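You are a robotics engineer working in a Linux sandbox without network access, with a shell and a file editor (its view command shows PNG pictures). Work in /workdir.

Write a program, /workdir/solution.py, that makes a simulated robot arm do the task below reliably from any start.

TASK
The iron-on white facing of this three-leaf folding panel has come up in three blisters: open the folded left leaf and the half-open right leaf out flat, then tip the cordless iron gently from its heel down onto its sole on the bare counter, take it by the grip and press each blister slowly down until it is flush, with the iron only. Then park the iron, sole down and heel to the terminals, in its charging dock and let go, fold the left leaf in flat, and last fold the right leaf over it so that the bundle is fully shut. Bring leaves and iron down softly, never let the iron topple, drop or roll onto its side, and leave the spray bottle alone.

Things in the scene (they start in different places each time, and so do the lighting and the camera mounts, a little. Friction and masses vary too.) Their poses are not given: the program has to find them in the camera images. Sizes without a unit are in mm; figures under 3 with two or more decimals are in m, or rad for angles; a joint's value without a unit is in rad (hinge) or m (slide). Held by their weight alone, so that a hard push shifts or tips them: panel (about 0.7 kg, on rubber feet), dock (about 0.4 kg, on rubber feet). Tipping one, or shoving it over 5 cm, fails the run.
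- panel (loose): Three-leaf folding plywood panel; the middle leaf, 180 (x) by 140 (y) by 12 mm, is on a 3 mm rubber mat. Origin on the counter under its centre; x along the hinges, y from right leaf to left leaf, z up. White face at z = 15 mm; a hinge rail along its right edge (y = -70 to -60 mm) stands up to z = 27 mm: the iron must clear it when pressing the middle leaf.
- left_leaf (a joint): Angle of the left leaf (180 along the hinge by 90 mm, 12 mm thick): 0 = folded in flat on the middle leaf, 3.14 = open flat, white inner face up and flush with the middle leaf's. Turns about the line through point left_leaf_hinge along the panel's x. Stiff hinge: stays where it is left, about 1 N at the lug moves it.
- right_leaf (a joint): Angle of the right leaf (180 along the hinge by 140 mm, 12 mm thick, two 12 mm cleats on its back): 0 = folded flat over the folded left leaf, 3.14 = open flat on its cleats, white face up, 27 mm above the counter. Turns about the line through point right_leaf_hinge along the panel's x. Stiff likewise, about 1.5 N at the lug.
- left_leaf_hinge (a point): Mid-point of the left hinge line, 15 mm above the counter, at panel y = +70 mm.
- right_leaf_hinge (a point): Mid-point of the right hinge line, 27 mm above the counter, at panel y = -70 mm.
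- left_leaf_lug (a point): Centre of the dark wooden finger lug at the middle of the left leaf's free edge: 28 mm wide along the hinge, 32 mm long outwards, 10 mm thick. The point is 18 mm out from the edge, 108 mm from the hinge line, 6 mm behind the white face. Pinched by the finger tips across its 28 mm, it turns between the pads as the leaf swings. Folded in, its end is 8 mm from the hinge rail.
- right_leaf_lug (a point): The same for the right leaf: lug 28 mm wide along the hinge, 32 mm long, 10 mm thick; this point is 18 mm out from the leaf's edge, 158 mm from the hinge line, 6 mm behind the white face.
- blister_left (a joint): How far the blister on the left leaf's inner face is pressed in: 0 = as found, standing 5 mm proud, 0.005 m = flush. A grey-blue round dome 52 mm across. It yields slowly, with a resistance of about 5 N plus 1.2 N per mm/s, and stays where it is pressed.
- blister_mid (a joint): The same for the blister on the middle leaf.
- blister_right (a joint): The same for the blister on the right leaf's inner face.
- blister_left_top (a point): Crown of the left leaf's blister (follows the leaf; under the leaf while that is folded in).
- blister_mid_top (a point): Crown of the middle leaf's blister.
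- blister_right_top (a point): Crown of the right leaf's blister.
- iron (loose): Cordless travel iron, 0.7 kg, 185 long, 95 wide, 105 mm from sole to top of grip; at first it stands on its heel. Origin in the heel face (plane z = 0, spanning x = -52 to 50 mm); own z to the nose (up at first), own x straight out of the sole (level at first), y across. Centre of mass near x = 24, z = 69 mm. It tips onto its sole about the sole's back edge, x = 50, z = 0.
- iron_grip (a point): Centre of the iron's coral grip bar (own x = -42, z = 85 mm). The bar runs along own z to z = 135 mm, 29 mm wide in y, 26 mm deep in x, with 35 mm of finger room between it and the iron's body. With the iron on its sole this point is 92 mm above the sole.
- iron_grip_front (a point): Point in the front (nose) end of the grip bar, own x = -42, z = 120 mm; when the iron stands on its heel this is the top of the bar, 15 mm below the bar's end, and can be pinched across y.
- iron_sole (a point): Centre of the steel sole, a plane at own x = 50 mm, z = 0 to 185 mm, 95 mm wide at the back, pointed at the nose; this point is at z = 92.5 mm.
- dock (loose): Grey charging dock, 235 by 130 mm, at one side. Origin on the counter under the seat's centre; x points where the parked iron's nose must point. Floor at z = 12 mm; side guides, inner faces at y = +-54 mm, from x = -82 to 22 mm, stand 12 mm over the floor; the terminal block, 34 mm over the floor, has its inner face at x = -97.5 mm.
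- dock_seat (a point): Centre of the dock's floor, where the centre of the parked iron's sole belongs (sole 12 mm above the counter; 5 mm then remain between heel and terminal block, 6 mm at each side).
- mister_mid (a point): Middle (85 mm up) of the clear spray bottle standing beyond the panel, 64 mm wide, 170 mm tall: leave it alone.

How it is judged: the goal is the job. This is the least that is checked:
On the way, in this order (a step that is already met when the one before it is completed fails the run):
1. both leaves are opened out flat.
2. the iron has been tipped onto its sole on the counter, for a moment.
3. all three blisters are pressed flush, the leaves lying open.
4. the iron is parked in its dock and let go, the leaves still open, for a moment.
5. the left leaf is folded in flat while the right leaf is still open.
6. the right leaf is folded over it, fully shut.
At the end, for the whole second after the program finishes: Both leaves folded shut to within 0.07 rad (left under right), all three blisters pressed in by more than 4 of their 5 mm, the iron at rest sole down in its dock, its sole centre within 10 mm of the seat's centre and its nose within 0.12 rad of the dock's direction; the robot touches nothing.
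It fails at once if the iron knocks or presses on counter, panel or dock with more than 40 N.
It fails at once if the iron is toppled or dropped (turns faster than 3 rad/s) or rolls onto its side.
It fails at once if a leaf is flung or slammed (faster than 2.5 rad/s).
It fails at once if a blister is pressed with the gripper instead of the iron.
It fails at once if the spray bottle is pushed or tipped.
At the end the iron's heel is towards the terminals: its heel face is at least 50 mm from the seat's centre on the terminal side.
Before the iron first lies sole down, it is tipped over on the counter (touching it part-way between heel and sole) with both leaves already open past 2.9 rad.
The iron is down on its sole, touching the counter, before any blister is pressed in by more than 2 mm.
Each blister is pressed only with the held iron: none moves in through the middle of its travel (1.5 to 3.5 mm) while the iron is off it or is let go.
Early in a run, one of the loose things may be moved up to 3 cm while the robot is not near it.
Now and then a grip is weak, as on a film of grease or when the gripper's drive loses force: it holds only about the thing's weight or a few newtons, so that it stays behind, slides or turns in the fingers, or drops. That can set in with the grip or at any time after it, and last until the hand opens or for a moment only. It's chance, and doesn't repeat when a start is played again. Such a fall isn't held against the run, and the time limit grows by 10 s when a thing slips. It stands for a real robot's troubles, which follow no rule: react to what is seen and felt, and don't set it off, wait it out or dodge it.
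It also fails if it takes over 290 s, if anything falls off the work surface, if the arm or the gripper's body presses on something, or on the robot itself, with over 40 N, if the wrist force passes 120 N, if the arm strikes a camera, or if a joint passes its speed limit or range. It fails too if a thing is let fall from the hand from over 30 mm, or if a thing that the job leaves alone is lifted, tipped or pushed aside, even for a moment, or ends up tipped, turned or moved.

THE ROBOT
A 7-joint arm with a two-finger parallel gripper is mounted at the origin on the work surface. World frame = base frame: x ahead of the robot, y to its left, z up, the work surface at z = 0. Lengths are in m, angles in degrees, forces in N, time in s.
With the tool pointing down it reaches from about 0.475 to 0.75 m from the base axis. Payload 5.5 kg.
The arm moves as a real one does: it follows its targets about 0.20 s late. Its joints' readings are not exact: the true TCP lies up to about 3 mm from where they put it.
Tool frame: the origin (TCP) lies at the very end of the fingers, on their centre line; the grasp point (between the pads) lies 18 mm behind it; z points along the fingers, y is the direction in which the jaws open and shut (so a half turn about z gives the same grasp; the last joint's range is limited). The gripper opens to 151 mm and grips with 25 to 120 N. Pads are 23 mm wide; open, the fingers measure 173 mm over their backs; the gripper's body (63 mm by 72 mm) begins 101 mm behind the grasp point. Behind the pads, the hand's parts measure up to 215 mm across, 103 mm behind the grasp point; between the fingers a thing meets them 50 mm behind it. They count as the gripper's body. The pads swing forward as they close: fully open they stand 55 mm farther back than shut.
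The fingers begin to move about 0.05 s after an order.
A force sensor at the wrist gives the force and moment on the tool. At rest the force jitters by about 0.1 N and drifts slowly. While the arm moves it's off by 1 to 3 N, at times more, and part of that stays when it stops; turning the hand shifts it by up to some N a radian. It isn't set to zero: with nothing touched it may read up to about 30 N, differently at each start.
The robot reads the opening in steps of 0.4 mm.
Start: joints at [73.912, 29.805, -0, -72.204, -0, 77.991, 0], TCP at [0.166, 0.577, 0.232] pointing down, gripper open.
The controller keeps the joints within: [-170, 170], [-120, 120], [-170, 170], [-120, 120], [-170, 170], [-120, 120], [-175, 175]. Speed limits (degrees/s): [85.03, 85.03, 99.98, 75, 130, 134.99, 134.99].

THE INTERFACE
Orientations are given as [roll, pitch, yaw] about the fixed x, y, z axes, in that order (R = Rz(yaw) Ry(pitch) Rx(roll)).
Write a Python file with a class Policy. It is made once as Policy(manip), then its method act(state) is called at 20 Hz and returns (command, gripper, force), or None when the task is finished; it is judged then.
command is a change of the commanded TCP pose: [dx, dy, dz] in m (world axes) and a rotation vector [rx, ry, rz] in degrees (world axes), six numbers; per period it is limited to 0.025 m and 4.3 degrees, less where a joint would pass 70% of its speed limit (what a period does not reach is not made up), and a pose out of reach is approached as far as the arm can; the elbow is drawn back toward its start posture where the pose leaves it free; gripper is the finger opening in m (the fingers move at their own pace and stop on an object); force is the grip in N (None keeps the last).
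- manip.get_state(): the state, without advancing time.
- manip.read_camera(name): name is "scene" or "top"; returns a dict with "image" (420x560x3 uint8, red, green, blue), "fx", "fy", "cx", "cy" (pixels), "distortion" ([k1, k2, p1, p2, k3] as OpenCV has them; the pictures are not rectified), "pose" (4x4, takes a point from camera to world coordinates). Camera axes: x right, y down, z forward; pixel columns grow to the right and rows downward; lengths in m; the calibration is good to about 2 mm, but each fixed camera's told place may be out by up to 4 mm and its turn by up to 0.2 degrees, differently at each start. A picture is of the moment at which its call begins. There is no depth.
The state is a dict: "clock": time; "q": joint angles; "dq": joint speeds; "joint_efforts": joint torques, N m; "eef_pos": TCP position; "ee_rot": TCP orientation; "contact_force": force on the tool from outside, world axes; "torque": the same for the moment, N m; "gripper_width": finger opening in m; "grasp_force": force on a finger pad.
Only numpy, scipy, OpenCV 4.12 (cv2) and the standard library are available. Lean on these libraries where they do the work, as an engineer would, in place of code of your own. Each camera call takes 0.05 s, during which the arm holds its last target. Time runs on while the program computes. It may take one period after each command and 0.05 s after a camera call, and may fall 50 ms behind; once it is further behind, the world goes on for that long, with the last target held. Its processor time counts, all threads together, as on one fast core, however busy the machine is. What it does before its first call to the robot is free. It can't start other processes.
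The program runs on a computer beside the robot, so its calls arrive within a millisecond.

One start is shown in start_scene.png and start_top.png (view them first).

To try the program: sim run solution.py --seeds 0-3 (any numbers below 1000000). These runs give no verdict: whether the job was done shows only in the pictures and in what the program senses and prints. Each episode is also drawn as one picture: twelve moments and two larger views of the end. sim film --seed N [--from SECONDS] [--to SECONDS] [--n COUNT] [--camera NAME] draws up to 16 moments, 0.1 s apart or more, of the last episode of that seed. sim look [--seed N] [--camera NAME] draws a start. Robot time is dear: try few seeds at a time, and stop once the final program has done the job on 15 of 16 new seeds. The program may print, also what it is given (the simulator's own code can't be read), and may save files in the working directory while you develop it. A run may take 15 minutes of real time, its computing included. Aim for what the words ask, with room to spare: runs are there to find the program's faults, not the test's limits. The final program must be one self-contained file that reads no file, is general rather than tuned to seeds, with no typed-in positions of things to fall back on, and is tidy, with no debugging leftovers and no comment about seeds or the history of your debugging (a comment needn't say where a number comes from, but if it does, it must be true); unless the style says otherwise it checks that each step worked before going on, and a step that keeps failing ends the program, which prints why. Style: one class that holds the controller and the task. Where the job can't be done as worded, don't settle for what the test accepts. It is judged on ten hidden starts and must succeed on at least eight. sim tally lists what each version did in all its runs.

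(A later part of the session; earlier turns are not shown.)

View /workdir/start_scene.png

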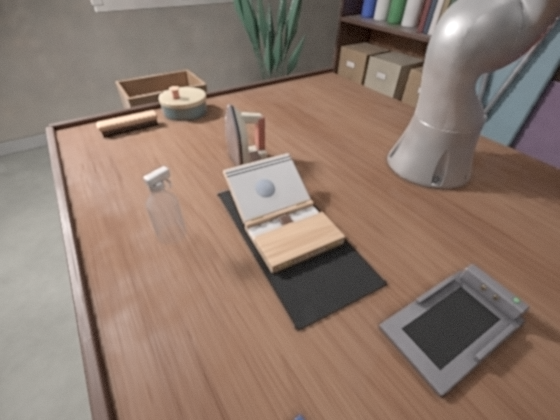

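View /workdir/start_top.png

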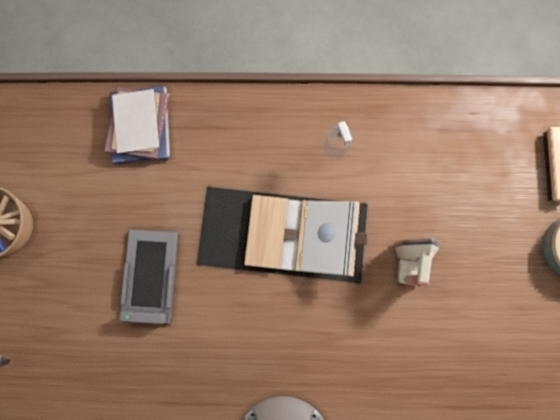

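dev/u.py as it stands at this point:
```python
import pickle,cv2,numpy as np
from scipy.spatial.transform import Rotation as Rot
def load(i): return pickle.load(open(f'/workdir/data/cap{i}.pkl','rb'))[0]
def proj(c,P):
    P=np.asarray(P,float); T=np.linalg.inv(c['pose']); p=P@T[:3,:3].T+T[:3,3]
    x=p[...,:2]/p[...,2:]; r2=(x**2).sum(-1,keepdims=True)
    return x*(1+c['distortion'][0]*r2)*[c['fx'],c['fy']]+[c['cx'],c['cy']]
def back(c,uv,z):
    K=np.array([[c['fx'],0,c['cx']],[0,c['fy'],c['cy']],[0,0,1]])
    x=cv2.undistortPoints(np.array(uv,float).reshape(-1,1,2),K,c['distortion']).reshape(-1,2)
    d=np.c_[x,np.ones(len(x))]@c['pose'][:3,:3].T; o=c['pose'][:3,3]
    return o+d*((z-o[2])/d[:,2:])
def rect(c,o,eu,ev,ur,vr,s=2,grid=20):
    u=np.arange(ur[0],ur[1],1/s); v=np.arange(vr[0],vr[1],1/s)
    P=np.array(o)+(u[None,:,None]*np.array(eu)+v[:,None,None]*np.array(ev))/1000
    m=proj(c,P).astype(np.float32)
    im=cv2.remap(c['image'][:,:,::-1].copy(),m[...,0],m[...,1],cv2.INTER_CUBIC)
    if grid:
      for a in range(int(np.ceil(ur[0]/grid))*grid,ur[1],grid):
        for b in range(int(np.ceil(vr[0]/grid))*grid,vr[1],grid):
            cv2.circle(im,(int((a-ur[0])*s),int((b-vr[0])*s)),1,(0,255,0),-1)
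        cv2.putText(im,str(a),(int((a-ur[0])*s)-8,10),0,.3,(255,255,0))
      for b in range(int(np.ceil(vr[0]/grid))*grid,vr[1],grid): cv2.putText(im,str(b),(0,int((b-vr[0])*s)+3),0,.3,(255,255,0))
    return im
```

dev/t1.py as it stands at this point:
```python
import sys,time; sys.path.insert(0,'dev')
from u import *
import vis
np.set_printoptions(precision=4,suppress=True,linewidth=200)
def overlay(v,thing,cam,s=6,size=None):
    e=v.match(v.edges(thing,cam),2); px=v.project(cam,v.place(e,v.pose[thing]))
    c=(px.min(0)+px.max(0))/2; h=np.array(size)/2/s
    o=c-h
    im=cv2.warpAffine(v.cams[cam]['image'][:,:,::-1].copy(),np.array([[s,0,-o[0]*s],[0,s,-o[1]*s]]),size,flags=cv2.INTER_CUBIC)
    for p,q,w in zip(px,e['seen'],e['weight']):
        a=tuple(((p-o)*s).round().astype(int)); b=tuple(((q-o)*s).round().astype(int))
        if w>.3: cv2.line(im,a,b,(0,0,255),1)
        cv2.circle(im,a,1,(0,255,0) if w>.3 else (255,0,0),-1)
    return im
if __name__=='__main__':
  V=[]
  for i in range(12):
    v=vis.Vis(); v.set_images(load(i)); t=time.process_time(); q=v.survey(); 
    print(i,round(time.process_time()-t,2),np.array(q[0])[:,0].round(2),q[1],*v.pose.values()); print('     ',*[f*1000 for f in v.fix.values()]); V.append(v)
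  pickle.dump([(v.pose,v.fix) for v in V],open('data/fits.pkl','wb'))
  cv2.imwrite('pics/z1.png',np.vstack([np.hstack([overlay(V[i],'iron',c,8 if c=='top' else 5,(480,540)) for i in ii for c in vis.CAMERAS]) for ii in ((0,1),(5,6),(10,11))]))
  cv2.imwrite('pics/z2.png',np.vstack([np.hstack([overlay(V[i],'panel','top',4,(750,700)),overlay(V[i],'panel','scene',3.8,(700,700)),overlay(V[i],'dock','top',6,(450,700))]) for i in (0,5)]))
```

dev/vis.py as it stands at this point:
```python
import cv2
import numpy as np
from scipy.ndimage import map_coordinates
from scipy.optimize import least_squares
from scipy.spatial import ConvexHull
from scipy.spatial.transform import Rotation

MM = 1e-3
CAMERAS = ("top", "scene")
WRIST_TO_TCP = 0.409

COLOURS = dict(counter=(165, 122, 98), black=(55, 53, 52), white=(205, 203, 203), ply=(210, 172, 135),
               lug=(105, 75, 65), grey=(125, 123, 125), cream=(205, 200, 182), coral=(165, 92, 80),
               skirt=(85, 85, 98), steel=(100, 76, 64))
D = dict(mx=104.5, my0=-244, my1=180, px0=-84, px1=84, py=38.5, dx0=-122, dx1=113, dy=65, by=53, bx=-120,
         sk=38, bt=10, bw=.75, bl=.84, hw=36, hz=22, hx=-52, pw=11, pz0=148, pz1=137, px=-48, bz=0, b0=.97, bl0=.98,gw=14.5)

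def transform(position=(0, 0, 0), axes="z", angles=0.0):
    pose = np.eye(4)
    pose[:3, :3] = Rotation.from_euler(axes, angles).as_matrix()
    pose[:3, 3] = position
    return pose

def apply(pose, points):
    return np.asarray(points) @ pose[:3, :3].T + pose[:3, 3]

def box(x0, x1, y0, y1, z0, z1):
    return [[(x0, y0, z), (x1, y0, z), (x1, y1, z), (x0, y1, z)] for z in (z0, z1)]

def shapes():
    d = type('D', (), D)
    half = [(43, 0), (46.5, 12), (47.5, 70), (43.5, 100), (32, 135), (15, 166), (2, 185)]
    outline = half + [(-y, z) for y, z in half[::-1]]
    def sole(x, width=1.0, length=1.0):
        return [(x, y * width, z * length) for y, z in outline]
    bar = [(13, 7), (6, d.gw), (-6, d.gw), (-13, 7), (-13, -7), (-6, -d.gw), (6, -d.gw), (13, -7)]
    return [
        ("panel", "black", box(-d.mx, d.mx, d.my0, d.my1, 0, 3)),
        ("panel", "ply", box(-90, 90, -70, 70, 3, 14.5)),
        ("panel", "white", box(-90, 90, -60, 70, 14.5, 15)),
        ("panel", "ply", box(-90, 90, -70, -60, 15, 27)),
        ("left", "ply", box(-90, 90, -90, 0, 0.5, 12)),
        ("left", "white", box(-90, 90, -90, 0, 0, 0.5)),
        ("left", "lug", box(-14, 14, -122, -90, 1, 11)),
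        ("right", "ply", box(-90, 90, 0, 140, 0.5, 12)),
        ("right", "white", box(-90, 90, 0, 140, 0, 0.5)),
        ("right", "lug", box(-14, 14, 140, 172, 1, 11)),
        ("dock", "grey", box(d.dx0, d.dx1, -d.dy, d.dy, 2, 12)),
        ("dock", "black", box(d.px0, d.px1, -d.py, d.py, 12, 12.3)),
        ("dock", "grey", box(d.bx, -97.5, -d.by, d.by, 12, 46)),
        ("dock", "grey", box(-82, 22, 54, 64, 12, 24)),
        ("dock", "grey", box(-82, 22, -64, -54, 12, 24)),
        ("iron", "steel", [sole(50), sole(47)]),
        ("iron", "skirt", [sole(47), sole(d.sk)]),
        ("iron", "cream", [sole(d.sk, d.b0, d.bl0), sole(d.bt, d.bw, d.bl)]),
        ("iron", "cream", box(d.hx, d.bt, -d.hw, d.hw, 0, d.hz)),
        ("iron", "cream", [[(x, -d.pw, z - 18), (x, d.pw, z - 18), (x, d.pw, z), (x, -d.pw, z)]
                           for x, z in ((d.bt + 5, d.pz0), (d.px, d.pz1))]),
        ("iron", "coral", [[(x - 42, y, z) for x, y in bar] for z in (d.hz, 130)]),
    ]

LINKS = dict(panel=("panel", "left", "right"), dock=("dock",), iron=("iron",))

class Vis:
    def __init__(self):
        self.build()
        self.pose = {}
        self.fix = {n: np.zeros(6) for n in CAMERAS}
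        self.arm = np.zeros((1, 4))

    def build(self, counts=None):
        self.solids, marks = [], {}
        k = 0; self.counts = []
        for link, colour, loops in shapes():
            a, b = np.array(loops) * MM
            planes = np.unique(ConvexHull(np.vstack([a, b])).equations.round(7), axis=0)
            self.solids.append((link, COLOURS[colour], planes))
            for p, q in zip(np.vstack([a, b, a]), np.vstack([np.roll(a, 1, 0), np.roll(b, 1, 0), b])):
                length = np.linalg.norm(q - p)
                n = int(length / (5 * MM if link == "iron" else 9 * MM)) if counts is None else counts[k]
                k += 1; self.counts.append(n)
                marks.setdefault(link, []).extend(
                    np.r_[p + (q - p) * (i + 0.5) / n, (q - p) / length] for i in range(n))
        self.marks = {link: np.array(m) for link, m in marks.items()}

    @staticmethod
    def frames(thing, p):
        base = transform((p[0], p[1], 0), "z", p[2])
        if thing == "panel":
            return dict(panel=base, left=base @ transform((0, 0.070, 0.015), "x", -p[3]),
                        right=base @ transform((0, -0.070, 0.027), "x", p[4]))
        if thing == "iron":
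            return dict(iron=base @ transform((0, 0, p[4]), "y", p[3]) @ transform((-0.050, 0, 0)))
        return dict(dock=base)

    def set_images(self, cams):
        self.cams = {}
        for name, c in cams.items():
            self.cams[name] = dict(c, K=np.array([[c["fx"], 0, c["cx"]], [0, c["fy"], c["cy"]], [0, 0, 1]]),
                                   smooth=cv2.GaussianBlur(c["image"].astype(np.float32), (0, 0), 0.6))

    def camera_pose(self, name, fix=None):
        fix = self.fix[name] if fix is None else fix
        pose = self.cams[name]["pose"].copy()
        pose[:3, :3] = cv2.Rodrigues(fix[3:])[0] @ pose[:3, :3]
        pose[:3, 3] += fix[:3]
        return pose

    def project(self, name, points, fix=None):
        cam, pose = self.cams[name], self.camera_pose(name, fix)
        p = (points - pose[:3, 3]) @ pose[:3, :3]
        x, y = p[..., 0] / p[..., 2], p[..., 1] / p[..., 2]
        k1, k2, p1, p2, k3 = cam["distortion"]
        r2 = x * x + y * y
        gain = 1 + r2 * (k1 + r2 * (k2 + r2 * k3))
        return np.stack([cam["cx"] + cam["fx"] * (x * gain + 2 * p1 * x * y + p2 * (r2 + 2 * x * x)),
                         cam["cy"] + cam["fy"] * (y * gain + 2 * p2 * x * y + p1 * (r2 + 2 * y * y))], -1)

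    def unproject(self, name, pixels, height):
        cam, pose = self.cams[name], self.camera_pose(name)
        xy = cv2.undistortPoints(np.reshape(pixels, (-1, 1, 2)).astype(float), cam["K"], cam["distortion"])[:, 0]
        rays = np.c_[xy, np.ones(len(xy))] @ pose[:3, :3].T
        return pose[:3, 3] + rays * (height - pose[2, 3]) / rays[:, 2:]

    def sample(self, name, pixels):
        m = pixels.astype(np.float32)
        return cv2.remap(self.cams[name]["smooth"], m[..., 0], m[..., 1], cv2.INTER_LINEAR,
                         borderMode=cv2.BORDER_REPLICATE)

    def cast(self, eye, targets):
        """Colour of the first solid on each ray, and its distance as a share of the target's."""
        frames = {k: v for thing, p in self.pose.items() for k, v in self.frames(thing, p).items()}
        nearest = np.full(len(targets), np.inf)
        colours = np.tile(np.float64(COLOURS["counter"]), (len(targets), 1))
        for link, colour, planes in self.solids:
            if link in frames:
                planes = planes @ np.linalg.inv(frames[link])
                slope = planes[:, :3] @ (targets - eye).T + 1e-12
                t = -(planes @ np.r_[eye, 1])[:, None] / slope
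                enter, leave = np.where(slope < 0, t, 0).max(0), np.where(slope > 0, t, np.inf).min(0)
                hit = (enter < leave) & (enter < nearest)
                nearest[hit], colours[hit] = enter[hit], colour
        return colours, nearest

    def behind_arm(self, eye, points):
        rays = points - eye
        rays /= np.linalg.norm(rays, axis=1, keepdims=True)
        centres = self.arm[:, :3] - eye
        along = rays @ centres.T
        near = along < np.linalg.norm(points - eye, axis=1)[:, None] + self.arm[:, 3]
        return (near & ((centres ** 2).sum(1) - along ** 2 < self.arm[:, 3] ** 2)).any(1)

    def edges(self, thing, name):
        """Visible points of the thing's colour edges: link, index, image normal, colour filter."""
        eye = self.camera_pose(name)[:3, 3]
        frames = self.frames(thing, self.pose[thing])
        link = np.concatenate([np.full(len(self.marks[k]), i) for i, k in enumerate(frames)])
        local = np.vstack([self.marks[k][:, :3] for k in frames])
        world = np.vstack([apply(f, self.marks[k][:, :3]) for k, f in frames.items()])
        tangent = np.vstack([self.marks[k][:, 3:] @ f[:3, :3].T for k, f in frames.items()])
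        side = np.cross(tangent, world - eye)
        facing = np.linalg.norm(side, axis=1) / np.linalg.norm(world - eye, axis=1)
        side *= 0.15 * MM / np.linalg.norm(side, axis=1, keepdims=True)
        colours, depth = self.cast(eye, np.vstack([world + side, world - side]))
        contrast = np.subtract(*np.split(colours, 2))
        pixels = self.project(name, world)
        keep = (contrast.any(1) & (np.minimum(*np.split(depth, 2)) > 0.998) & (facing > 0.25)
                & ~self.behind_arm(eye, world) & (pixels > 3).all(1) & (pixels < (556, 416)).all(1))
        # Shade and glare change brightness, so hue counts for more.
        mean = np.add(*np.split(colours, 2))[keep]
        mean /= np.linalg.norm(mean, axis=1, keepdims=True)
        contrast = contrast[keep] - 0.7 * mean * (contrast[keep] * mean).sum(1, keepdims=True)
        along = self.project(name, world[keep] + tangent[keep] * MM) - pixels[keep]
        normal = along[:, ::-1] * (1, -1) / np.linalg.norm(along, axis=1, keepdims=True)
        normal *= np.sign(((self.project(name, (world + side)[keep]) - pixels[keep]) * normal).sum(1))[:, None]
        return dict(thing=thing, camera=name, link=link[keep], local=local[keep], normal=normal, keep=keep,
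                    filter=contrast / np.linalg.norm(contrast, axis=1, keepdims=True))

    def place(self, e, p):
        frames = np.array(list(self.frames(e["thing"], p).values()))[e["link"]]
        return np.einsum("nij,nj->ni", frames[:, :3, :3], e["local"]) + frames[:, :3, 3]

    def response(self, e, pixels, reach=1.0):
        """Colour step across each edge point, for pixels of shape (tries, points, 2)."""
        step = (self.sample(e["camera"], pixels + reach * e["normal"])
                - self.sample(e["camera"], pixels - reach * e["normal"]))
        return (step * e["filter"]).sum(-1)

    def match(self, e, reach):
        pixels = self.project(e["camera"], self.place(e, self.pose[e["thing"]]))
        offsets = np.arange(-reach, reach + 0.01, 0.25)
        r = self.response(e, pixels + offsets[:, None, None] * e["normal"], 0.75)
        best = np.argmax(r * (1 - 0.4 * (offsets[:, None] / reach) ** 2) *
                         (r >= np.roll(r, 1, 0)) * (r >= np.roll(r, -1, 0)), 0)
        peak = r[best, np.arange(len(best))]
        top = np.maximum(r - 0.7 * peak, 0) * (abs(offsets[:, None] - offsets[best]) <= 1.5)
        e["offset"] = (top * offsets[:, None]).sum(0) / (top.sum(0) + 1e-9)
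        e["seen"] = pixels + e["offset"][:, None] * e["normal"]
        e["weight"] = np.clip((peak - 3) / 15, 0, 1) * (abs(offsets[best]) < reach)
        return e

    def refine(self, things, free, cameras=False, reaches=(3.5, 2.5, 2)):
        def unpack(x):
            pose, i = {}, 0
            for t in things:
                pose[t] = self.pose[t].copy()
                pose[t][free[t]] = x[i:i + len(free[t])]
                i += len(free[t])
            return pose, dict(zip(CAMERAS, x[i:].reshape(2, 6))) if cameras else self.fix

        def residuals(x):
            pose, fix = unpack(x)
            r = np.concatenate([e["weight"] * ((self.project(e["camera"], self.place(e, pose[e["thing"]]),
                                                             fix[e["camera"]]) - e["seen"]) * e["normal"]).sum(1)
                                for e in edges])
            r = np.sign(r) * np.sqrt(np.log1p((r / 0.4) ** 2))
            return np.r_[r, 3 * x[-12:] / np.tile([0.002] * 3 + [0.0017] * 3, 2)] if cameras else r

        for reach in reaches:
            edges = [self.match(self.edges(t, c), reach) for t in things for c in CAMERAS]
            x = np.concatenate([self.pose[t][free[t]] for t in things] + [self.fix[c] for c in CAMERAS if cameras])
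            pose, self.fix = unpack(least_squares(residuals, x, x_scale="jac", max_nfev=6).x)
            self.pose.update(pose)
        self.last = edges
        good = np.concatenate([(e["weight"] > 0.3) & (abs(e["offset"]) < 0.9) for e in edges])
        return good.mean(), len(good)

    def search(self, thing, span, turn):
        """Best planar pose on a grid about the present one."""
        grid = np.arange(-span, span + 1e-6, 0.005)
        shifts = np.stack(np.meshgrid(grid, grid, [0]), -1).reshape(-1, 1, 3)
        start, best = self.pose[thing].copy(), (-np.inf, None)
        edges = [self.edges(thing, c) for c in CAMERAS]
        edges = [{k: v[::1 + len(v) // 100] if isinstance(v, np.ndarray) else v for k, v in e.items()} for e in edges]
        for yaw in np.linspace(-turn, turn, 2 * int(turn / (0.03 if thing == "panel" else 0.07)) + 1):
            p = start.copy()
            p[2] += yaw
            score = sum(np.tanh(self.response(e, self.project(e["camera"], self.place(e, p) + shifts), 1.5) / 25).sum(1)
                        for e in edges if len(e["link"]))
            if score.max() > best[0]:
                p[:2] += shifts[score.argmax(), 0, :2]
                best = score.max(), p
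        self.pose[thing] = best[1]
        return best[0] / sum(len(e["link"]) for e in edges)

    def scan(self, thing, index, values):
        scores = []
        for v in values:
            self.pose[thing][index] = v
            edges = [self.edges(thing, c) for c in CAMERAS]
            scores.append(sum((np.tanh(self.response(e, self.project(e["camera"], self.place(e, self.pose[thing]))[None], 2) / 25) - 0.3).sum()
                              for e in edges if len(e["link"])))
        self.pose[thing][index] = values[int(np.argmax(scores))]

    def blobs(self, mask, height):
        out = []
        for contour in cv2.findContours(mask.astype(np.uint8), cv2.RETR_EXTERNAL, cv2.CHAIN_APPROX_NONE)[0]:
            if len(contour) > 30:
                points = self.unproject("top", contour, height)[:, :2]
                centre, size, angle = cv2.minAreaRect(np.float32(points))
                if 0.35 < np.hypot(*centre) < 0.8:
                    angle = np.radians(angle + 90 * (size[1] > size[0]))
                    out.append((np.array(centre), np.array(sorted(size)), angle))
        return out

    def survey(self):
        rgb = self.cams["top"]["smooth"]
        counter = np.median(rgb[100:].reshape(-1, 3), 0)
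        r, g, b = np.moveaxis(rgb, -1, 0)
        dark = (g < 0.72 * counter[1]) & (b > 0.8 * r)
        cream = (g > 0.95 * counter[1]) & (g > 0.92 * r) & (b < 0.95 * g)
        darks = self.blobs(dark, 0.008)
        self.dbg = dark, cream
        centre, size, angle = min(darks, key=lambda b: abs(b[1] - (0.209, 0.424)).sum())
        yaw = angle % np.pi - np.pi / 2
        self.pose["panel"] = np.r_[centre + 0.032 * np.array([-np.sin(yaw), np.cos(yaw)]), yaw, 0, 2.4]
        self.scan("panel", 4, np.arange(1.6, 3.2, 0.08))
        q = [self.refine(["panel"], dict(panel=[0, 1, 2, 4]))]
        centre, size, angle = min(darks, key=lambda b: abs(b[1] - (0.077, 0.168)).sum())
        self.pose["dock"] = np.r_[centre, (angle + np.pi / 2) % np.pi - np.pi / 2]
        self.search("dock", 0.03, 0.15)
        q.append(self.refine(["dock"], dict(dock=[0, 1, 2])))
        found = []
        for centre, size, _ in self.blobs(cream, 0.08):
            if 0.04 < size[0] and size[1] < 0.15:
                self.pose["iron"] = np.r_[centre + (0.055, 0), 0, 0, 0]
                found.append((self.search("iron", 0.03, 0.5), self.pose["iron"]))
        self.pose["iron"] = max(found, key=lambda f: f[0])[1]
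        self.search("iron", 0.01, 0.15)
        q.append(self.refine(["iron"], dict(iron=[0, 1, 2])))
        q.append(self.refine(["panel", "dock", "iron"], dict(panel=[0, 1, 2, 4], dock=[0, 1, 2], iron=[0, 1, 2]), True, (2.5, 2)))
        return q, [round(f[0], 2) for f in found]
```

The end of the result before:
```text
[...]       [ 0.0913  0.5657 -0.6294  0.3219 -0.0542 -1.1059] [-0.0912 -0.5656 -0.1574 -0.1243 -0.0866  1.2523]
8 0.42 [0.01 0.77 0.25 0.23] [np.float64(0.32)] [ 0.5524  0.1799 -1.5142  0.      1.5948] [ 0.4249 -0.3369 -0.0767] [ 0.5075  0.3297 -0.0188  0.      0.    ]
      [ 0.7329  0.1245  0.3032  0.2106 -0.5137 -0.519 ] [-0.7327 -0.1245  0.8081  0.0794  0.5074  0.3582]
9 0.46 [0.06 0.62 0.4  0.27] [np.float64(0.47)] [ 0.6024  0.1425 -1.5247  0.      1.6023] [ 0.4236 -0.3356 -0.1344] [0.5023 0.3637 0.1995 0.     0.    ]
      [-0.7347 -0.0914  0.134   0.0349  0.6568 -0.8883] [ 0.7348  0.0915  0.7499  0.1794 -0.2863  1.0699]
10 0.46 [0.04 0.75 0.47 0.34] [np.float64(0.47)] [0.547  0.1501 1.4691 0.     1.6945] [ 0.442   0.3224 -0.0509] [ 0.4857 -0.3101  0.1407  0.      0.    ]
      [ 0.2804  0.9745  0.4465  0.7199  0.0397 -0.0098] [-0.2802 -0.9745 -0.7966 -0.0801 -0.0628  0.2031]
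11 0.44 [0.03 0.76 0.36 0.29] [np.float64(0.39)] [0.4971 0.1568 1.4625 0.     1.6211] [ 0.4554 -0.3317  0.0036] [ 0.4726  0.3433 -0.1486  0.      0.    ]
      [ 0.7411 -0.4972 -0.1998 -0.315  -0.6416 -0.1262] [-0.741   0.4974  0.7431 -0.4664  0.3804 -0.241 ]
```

```bash
cd /workdir; cat > dev/t2.py <<'E'
import sys,time; sys.path.insert(0,'dev')
from u import *
import vis
out=[]
for i in range(12):
    rgb=cv2.GaussianBlur(load(i)['top']['image'].astype(np.float32),(0,0),.6)
    counter = np.median(rgb[100:].reshape(-1, 3), 0)
    r, g, b = np.moveaxis(rgb, -1, 0)
    dark = (g < 0.72 * counter[1]) & (b > 0.8 * r)
    cream = (g > 0.95 * counter[1]) & (g > 0.92 * r) & (b < 0.95 * g)
    im=rgb[:,:,::-1].astype(np.uint8).copy(); im[dark]=(255,0,0); im[cream]=(0,255,0)
    out.append(im[80:380]); print(counter, np.median(rgb[dark],0))
cv2.imwrite('pics/z1.png',np.vstack([np.hstack(out[i*3:i*3+3]) for i in range(4)]))
E
python3 dev/t2.py
```

View /workdir/pics/z1.png

```text
[178.46712 135.47577 108.63027] [68.10233 65.76936 64.40719]
[185.97482 140.04907 113.72028] [84.23084 79.48833 72.20147]
[153.42007  115.806076  90.8695  ] [48.79129 47.17487 46.72744]
[166.11678 131.26959 107.99266] [63.561165 62.545296 61.037254]
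[168.51157 129.1857  105.31149] [57.69484  55.796555 54.59796 ]
[154.37332 121.07866  97.83821] [84.88316  81.89798  78.419975]
[152.67828 117.05605  91.41916] [70.24271  63.895668 58.19955 ]
[169.70755  132.11249  110.823044] [65.108444 62.54423  62.24533 ]
[149.90768 115.9438   93.72209] [52.59541  51.113735 50.080482]
[172.76492  132.91249  106.449234] [94.864174 89.78931  84.61525 ]
[152.1376  114.71634  93.18849] [60.117695 53.92413  51.024075]
[179.75986 137.982   108.17569] [73.43564  70.574196 67.71399 ]
```

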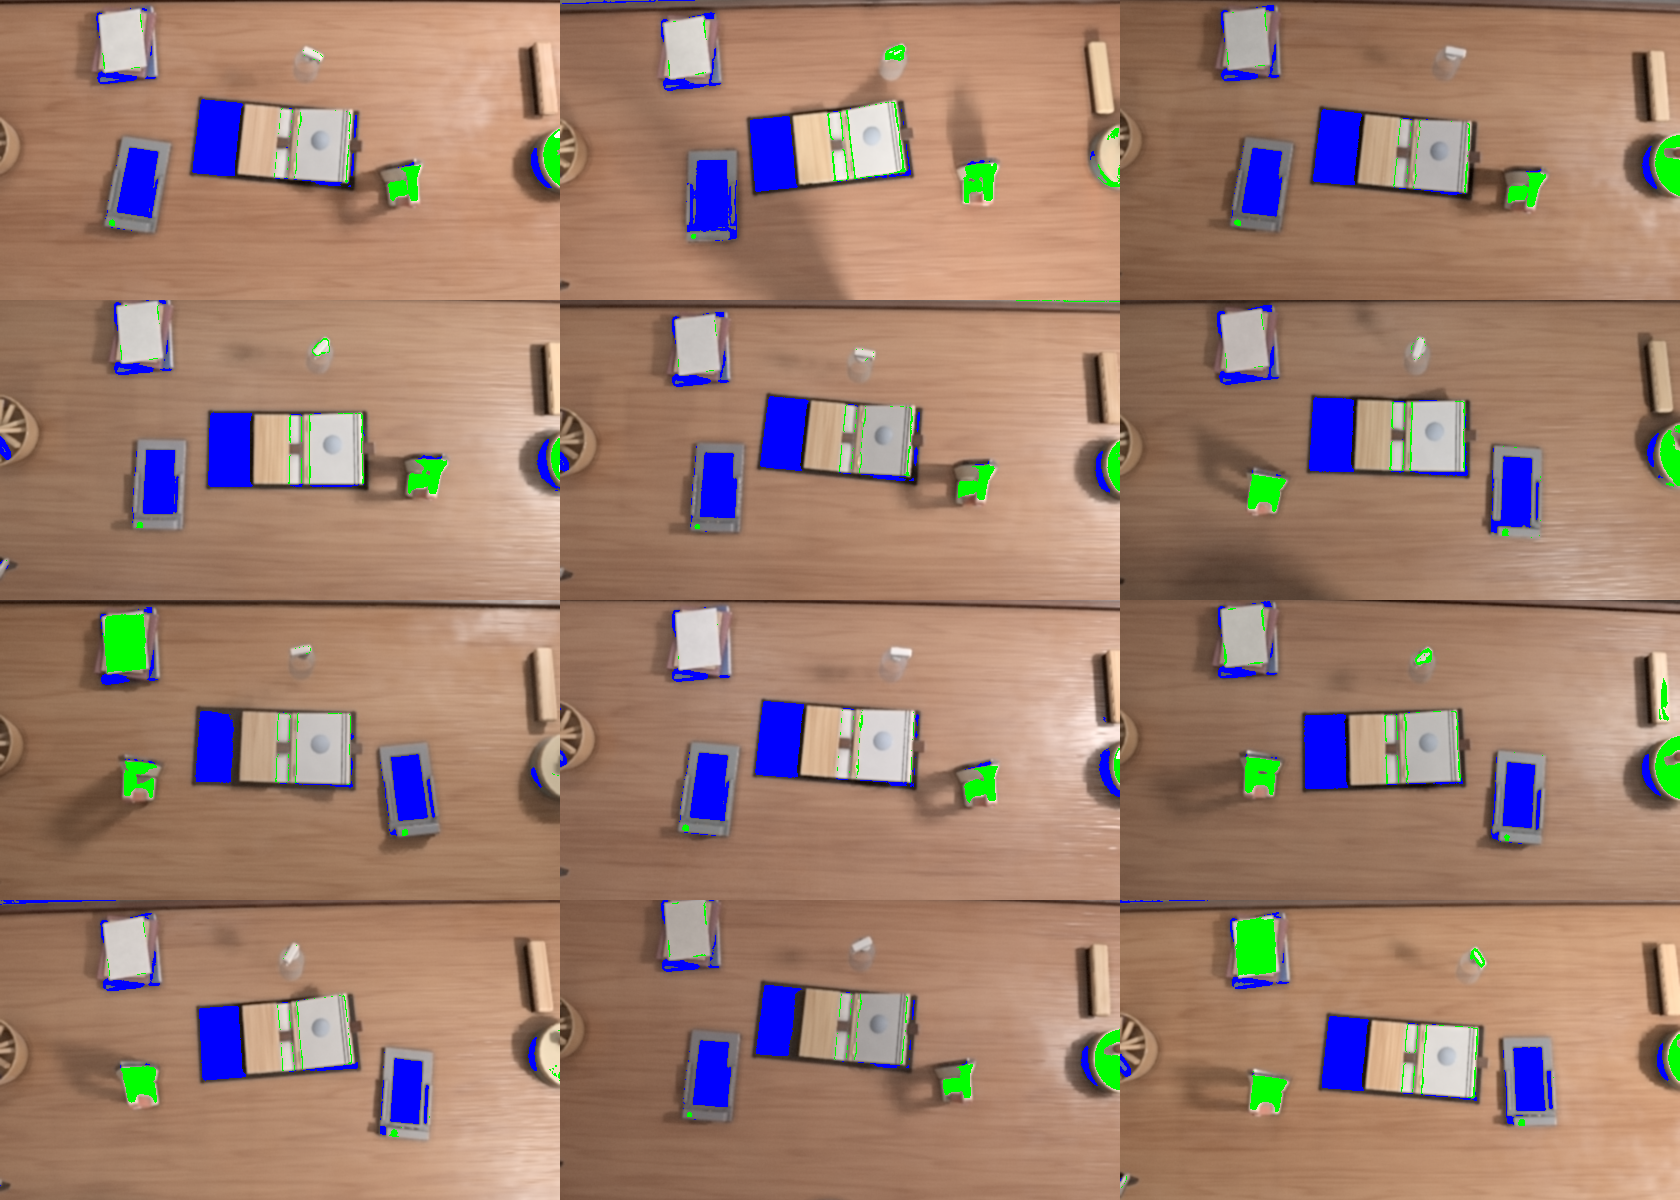

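```bash
cd /workdir; python3 - <<'E'
s=open('dev/vis.py').read()
i=s.index('    def blobs(')
s=s[:i]+'''    def locate(self, thing, rest, radius):
        """Find a thing anywhere in the top picture by matching it against drawings of it."""
        def features(rgb):
            return np.float32(np.dstack([rgb[..., 1], 2 * (rgb[..., 0] - rgb[..., 2])]))

        picture = features(cv2.pyrDown(self.cams["top"]["smooth"]))
        eye = self.camera_pose("top")[:3, 3]
        rows, columns = picture.shape[:2]
        found = []
        for column in (0.25, 0.5, 0.75):
            centre = np.array([2 * int(column * columns), rows])
            spot = self.unproject("top", centre, 0)[0]
            steps = np.arange(-radius, radius + 1, 2)
            pixels = np.stack(np.meshgrid(steps, steps), -1)
            self.pose[thing] = np.r_[spot[:2], 0, rest]
            colours, depth = self.cast(eye, self.unproject("top", centre + pixels, 0), [thing])
            drawing = features(colours.reshape(len(steps), -1, 3))
            best = (-np.inf,)
            for yaw in np.arange(-0.4, 0.41, 0.1):
                turn = cv2.getRotationMatrix2D((radius / 2, radius / 2), np.degrees(yaw), 1)
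                template = cv2.warpAffine(drawing, turn, drawing.shape[:2], borderMode=cv2.BORDER_REPLICATE)
                _, score, _, at = cv2.minMaxLoc(cv2.matchTemplate(picture, template, cv2.TM_CCOEFF_NORMED))
                best = max(best, (score, yaw, at))
            self.pose[thing][:3] = *self.unproject("top", 2 * np.array(best[2]) + radius, 0)[0, :2], best[1]
            found.append((self.search(thing, 0.02, 0.15), self.pose[thing]))
        self.pose[thing] = max(found, key=lambda f: f[0])[1]
        self.search(thing, 0.01, 0.15)
        return [round(float(f[0]),2) for f in found]

    def survey(self):
        f = [self.locate("panel", (0, 2.4), 104)]
        self.scan("panel", 4, np.arange(1.6, 3.2, 0.08))
        q = [self.refine(["panel"], dict(panel=[0, 1, 2, 4]))]
        f.append(self.locate("dock", (), 52))
        q.append(self.refine(["dock"], dict(dock=[0, 1, 2])))
        f.append(self.locate("iron", (0, 0), 44))
        q.append(self.refine(["iron"], dict(iron=[0, 1, 2])))
        q.append(self.refine(["panel", "dock", "iron"], dict(panel=[0, 1, 2, 4], dock=[0, 1, 2], iron=[0, 1, 2]), True, (2.5, 2)))
        return q, f
'''
s=s.replace("def cast(self, eye, targets):","def cast(self, eye, targets, things=None):").replace("for thing, p in self.pose.items() for k, v in self.frames(thing, p).items()}","for t in things or self.pose for k, v in self.frames(t, self.pose[t]).items()}")
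open('dev/vis.py','w').write(s)
E
OMP_NUM_THREADS=1 OPENBLAS_NUM_THREADS=1 python3 dev/t1.py
```

View /workdir/pics/z1.png

View /workdir/pics/z2.png

```text
0 0.94 [0.33 0.28 0.4  0.43] [[0.53, 0.54, 0.54], [0.68, 0.68, 0.68], [0.28, 0.38, 0.44]] [ 0.5521  0.0148 -0.0992  0.      2.9721] [ 0.4516  0.3523 -0.151 ] [ 0.485  -0.3168  0.0858  0.      0.    ]
      [-0.3784 -0.8152  0.3469 -0.9708  0.7376  1.1887] [ 0.3788  0.8154 -2.7573 -0.247  -0.9906 -1.3195]
1 0.9 [0.39 0.4  0.42 0.61] [[0.55, 0.52, 0.53], [0.72, 0.65, 0.65], [0.51, 0.62, 0.59]] [0.5452 0.0393 0.0866 0.     2.6901] [0.4319 0.3346 0.0111] [ 0.4885 -0.3487  0.0711  0.      0.    ]
      [ 1.334  -1.6053 -2.4385 -1.3568 -0.8607 -0.9637] [-1.3336  1.6057  1.0188  0.1103  0.9748  0.1202]
2 0.92 [0.47 0.85 0.37 0.57] [[0.51, 0.51, 0.52], [0.81, 0.8, 0.78], [0.33, 0.13, 0.49]] [ 0.5292  0.0131 -0.0829  0.      2.7831] [ 0.4453  0.3459 -0.1055] [ 0.4741 -0.3455 -0.1735  0.      0.    ]
      [-1.3468  0.2075 -0.6789  0.2487  2.096   0.1511] [ 1.3471 -0.2073  0.726  -0.6648 -0.0163  0.2779]
3 0.91 [0.68 0.7  0.5  0.65] [[0.52, 0.52, 0.52], [0.71, 0.73, 0.76], [0.2, 0.13, 0.57]] [0.5168 0.0094 0.0167 0.     2.884 ] [0.4243 0.3318 0.0065] [ 0.498  -0.3594 -0.1354  0.      0.    ]
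      [ 0.154   0.4606 -0.7747  0.6562  0.2698 -0.3827] [-0.1536 -0.4603 -0.4984 -0.1333  0.1511  0.4799]
4 0.91 [0.49 0.83 0.47 0.58] [[0.51, 0.52, 0.51], [0.79, 0.78, 0.79], [0.49, 0.09, 0.51]] [ 0.5752  0.0355 -0.0871  0.      2.5292] [ 0.4431  0.3302 -0.006 ] [ 0.5008 -0.34   -0.1286  0.      0.    ]
      [ 0.8962  0.2354  0.6577  0.2403 -0.1653  1.2323] [-0.8958 -0.2352 -2.7595 -0.0891 -0.587  -1.4265]
5 0.93 [0.57 0.66 0.41 0.61] [[0.54, 0.54, 0.54], [0.67, 0.68, 0.68], [0.3, 0.3, 0.15]] [ 0.5662  0.0319 -0.0446  0.      2.8559] [ 0.4216 -0.3132 -0.085 ] [ 0.4722  0.321  -0.1852  0.      0.    ]
      [ 1.1462 -0.0198 -1.4319  0.1296 -0.1958  1.088 ] [-1.1458  0.02   -0.316  -0.3536 -0.106  -1.3934]
6 0.92 [0.54 0.81 0.3  0.6 ] [[0.49, 0.49, 0.46], [0.76, 0.77, 0.77], [0.38, 0.27, 0.24]] [ 0.5488  0.0128 -0.0223  0.      2.9455] [ 0.4488 -0.3517  0.108 ] [ 0.5107  0.3372 -0.0489  0.      0.    ]
      [ 1.3555 -0.0733 -0.9076  0.35   -0.9381 -0.353 ] [-1.3551  0.0734 -0.6054 -0.5606 -0.0602 -0.0534]
7 0.89 [0.45 0.71 0.43 0.53] [[0.55, 0.53, 0.53], [0.67, 0.67, 0.72], [0.34, 0.09, 0.49]] [ 0.5521  0.0328 -0.0582  0.      2.3924] [ 0.4308  0.3486 -0.0669] [ 0.4991 -0.3303  0.1303  0.      0.    ]
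      [ 0.6109  0.455  -1.5027  0.312   0.1022 -1.1274] [-0.6105 -0.4548 -1.0851 -0.2866 -0.1674  1.0988]
8 0.89 [0.66 0.78 0.32 0.62] [[0.51, 0.51, 0.48], [0.74, 0.73, 0.74], [0.19, 0.37, 0.19]] [0.5348 0.0341 0.0544 0.     2.8415] [ 0.4245 -0.338  -0.0764] [ 0.5076  0.3279 -0.0434  0.      0.    ]
      [ 0.756  -0.5091 -0.2106 -0.2361 -0.1455 -0.6716] [-0.7555  0.5093  1.2229 -0.2933  0.1815  0.3111]
9 0.89 [0.35 0.68 0.31 0.46] [[0.53, 0.56, 0.56], [0.72, 0.72, 0.73], [0.49, 0.44, 0.32]] [0.5705 0.0289 0.0526 0.     2.5465] [ 0.422  -0.3359 -0.1316] [0.4982 0.3632 0.1975 0.     0.    ]
      [-1.1844 -0.33   -0.0394 -0.1257  2.233   0.8992] [ 1.1847  0.3301 -0.1127 -0.5892 -0.8245 -0.6621]
10 0.88 [0.47 0.77 0.47 0.58] [[0.5, 0.51, 0.52], [0.71, 0.71, 0.73], [0.31, 0.49, 0.45]] [ 0.5783  0.0231 -0.0726  0.      2.8555] [ 0.4418  0.3221 -0.0512] [ 0.4857 -0.3099  0.142   0.      0.    ]
      [ 0.3283  1.0467 -0.8721  0.7811  0.1536  0.0367] [-0.328  -1.0465 -0.4369 -0.3677 -0.0677  0.1632]
11 0.9 [0.55 0.77 0.44 0.65] [[0.58, 0.57, 0.57], [0.74, 0.74, 0.75], [0.38, 0.39, 0.27]] [ 0.5162  0.019  -0.0928  0.      2.9133] [ 0.4555 -0.331   0.0033] [ 0.4725  0.3431 -0.1496  0.      0.    ]
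      [ 1.0825 -0.3814 -1.1079 -0.1032 -0.5584 -0.2235] [-1.082   0.3817  0.6022 -0.3842  0.1494 -0.2107]
```

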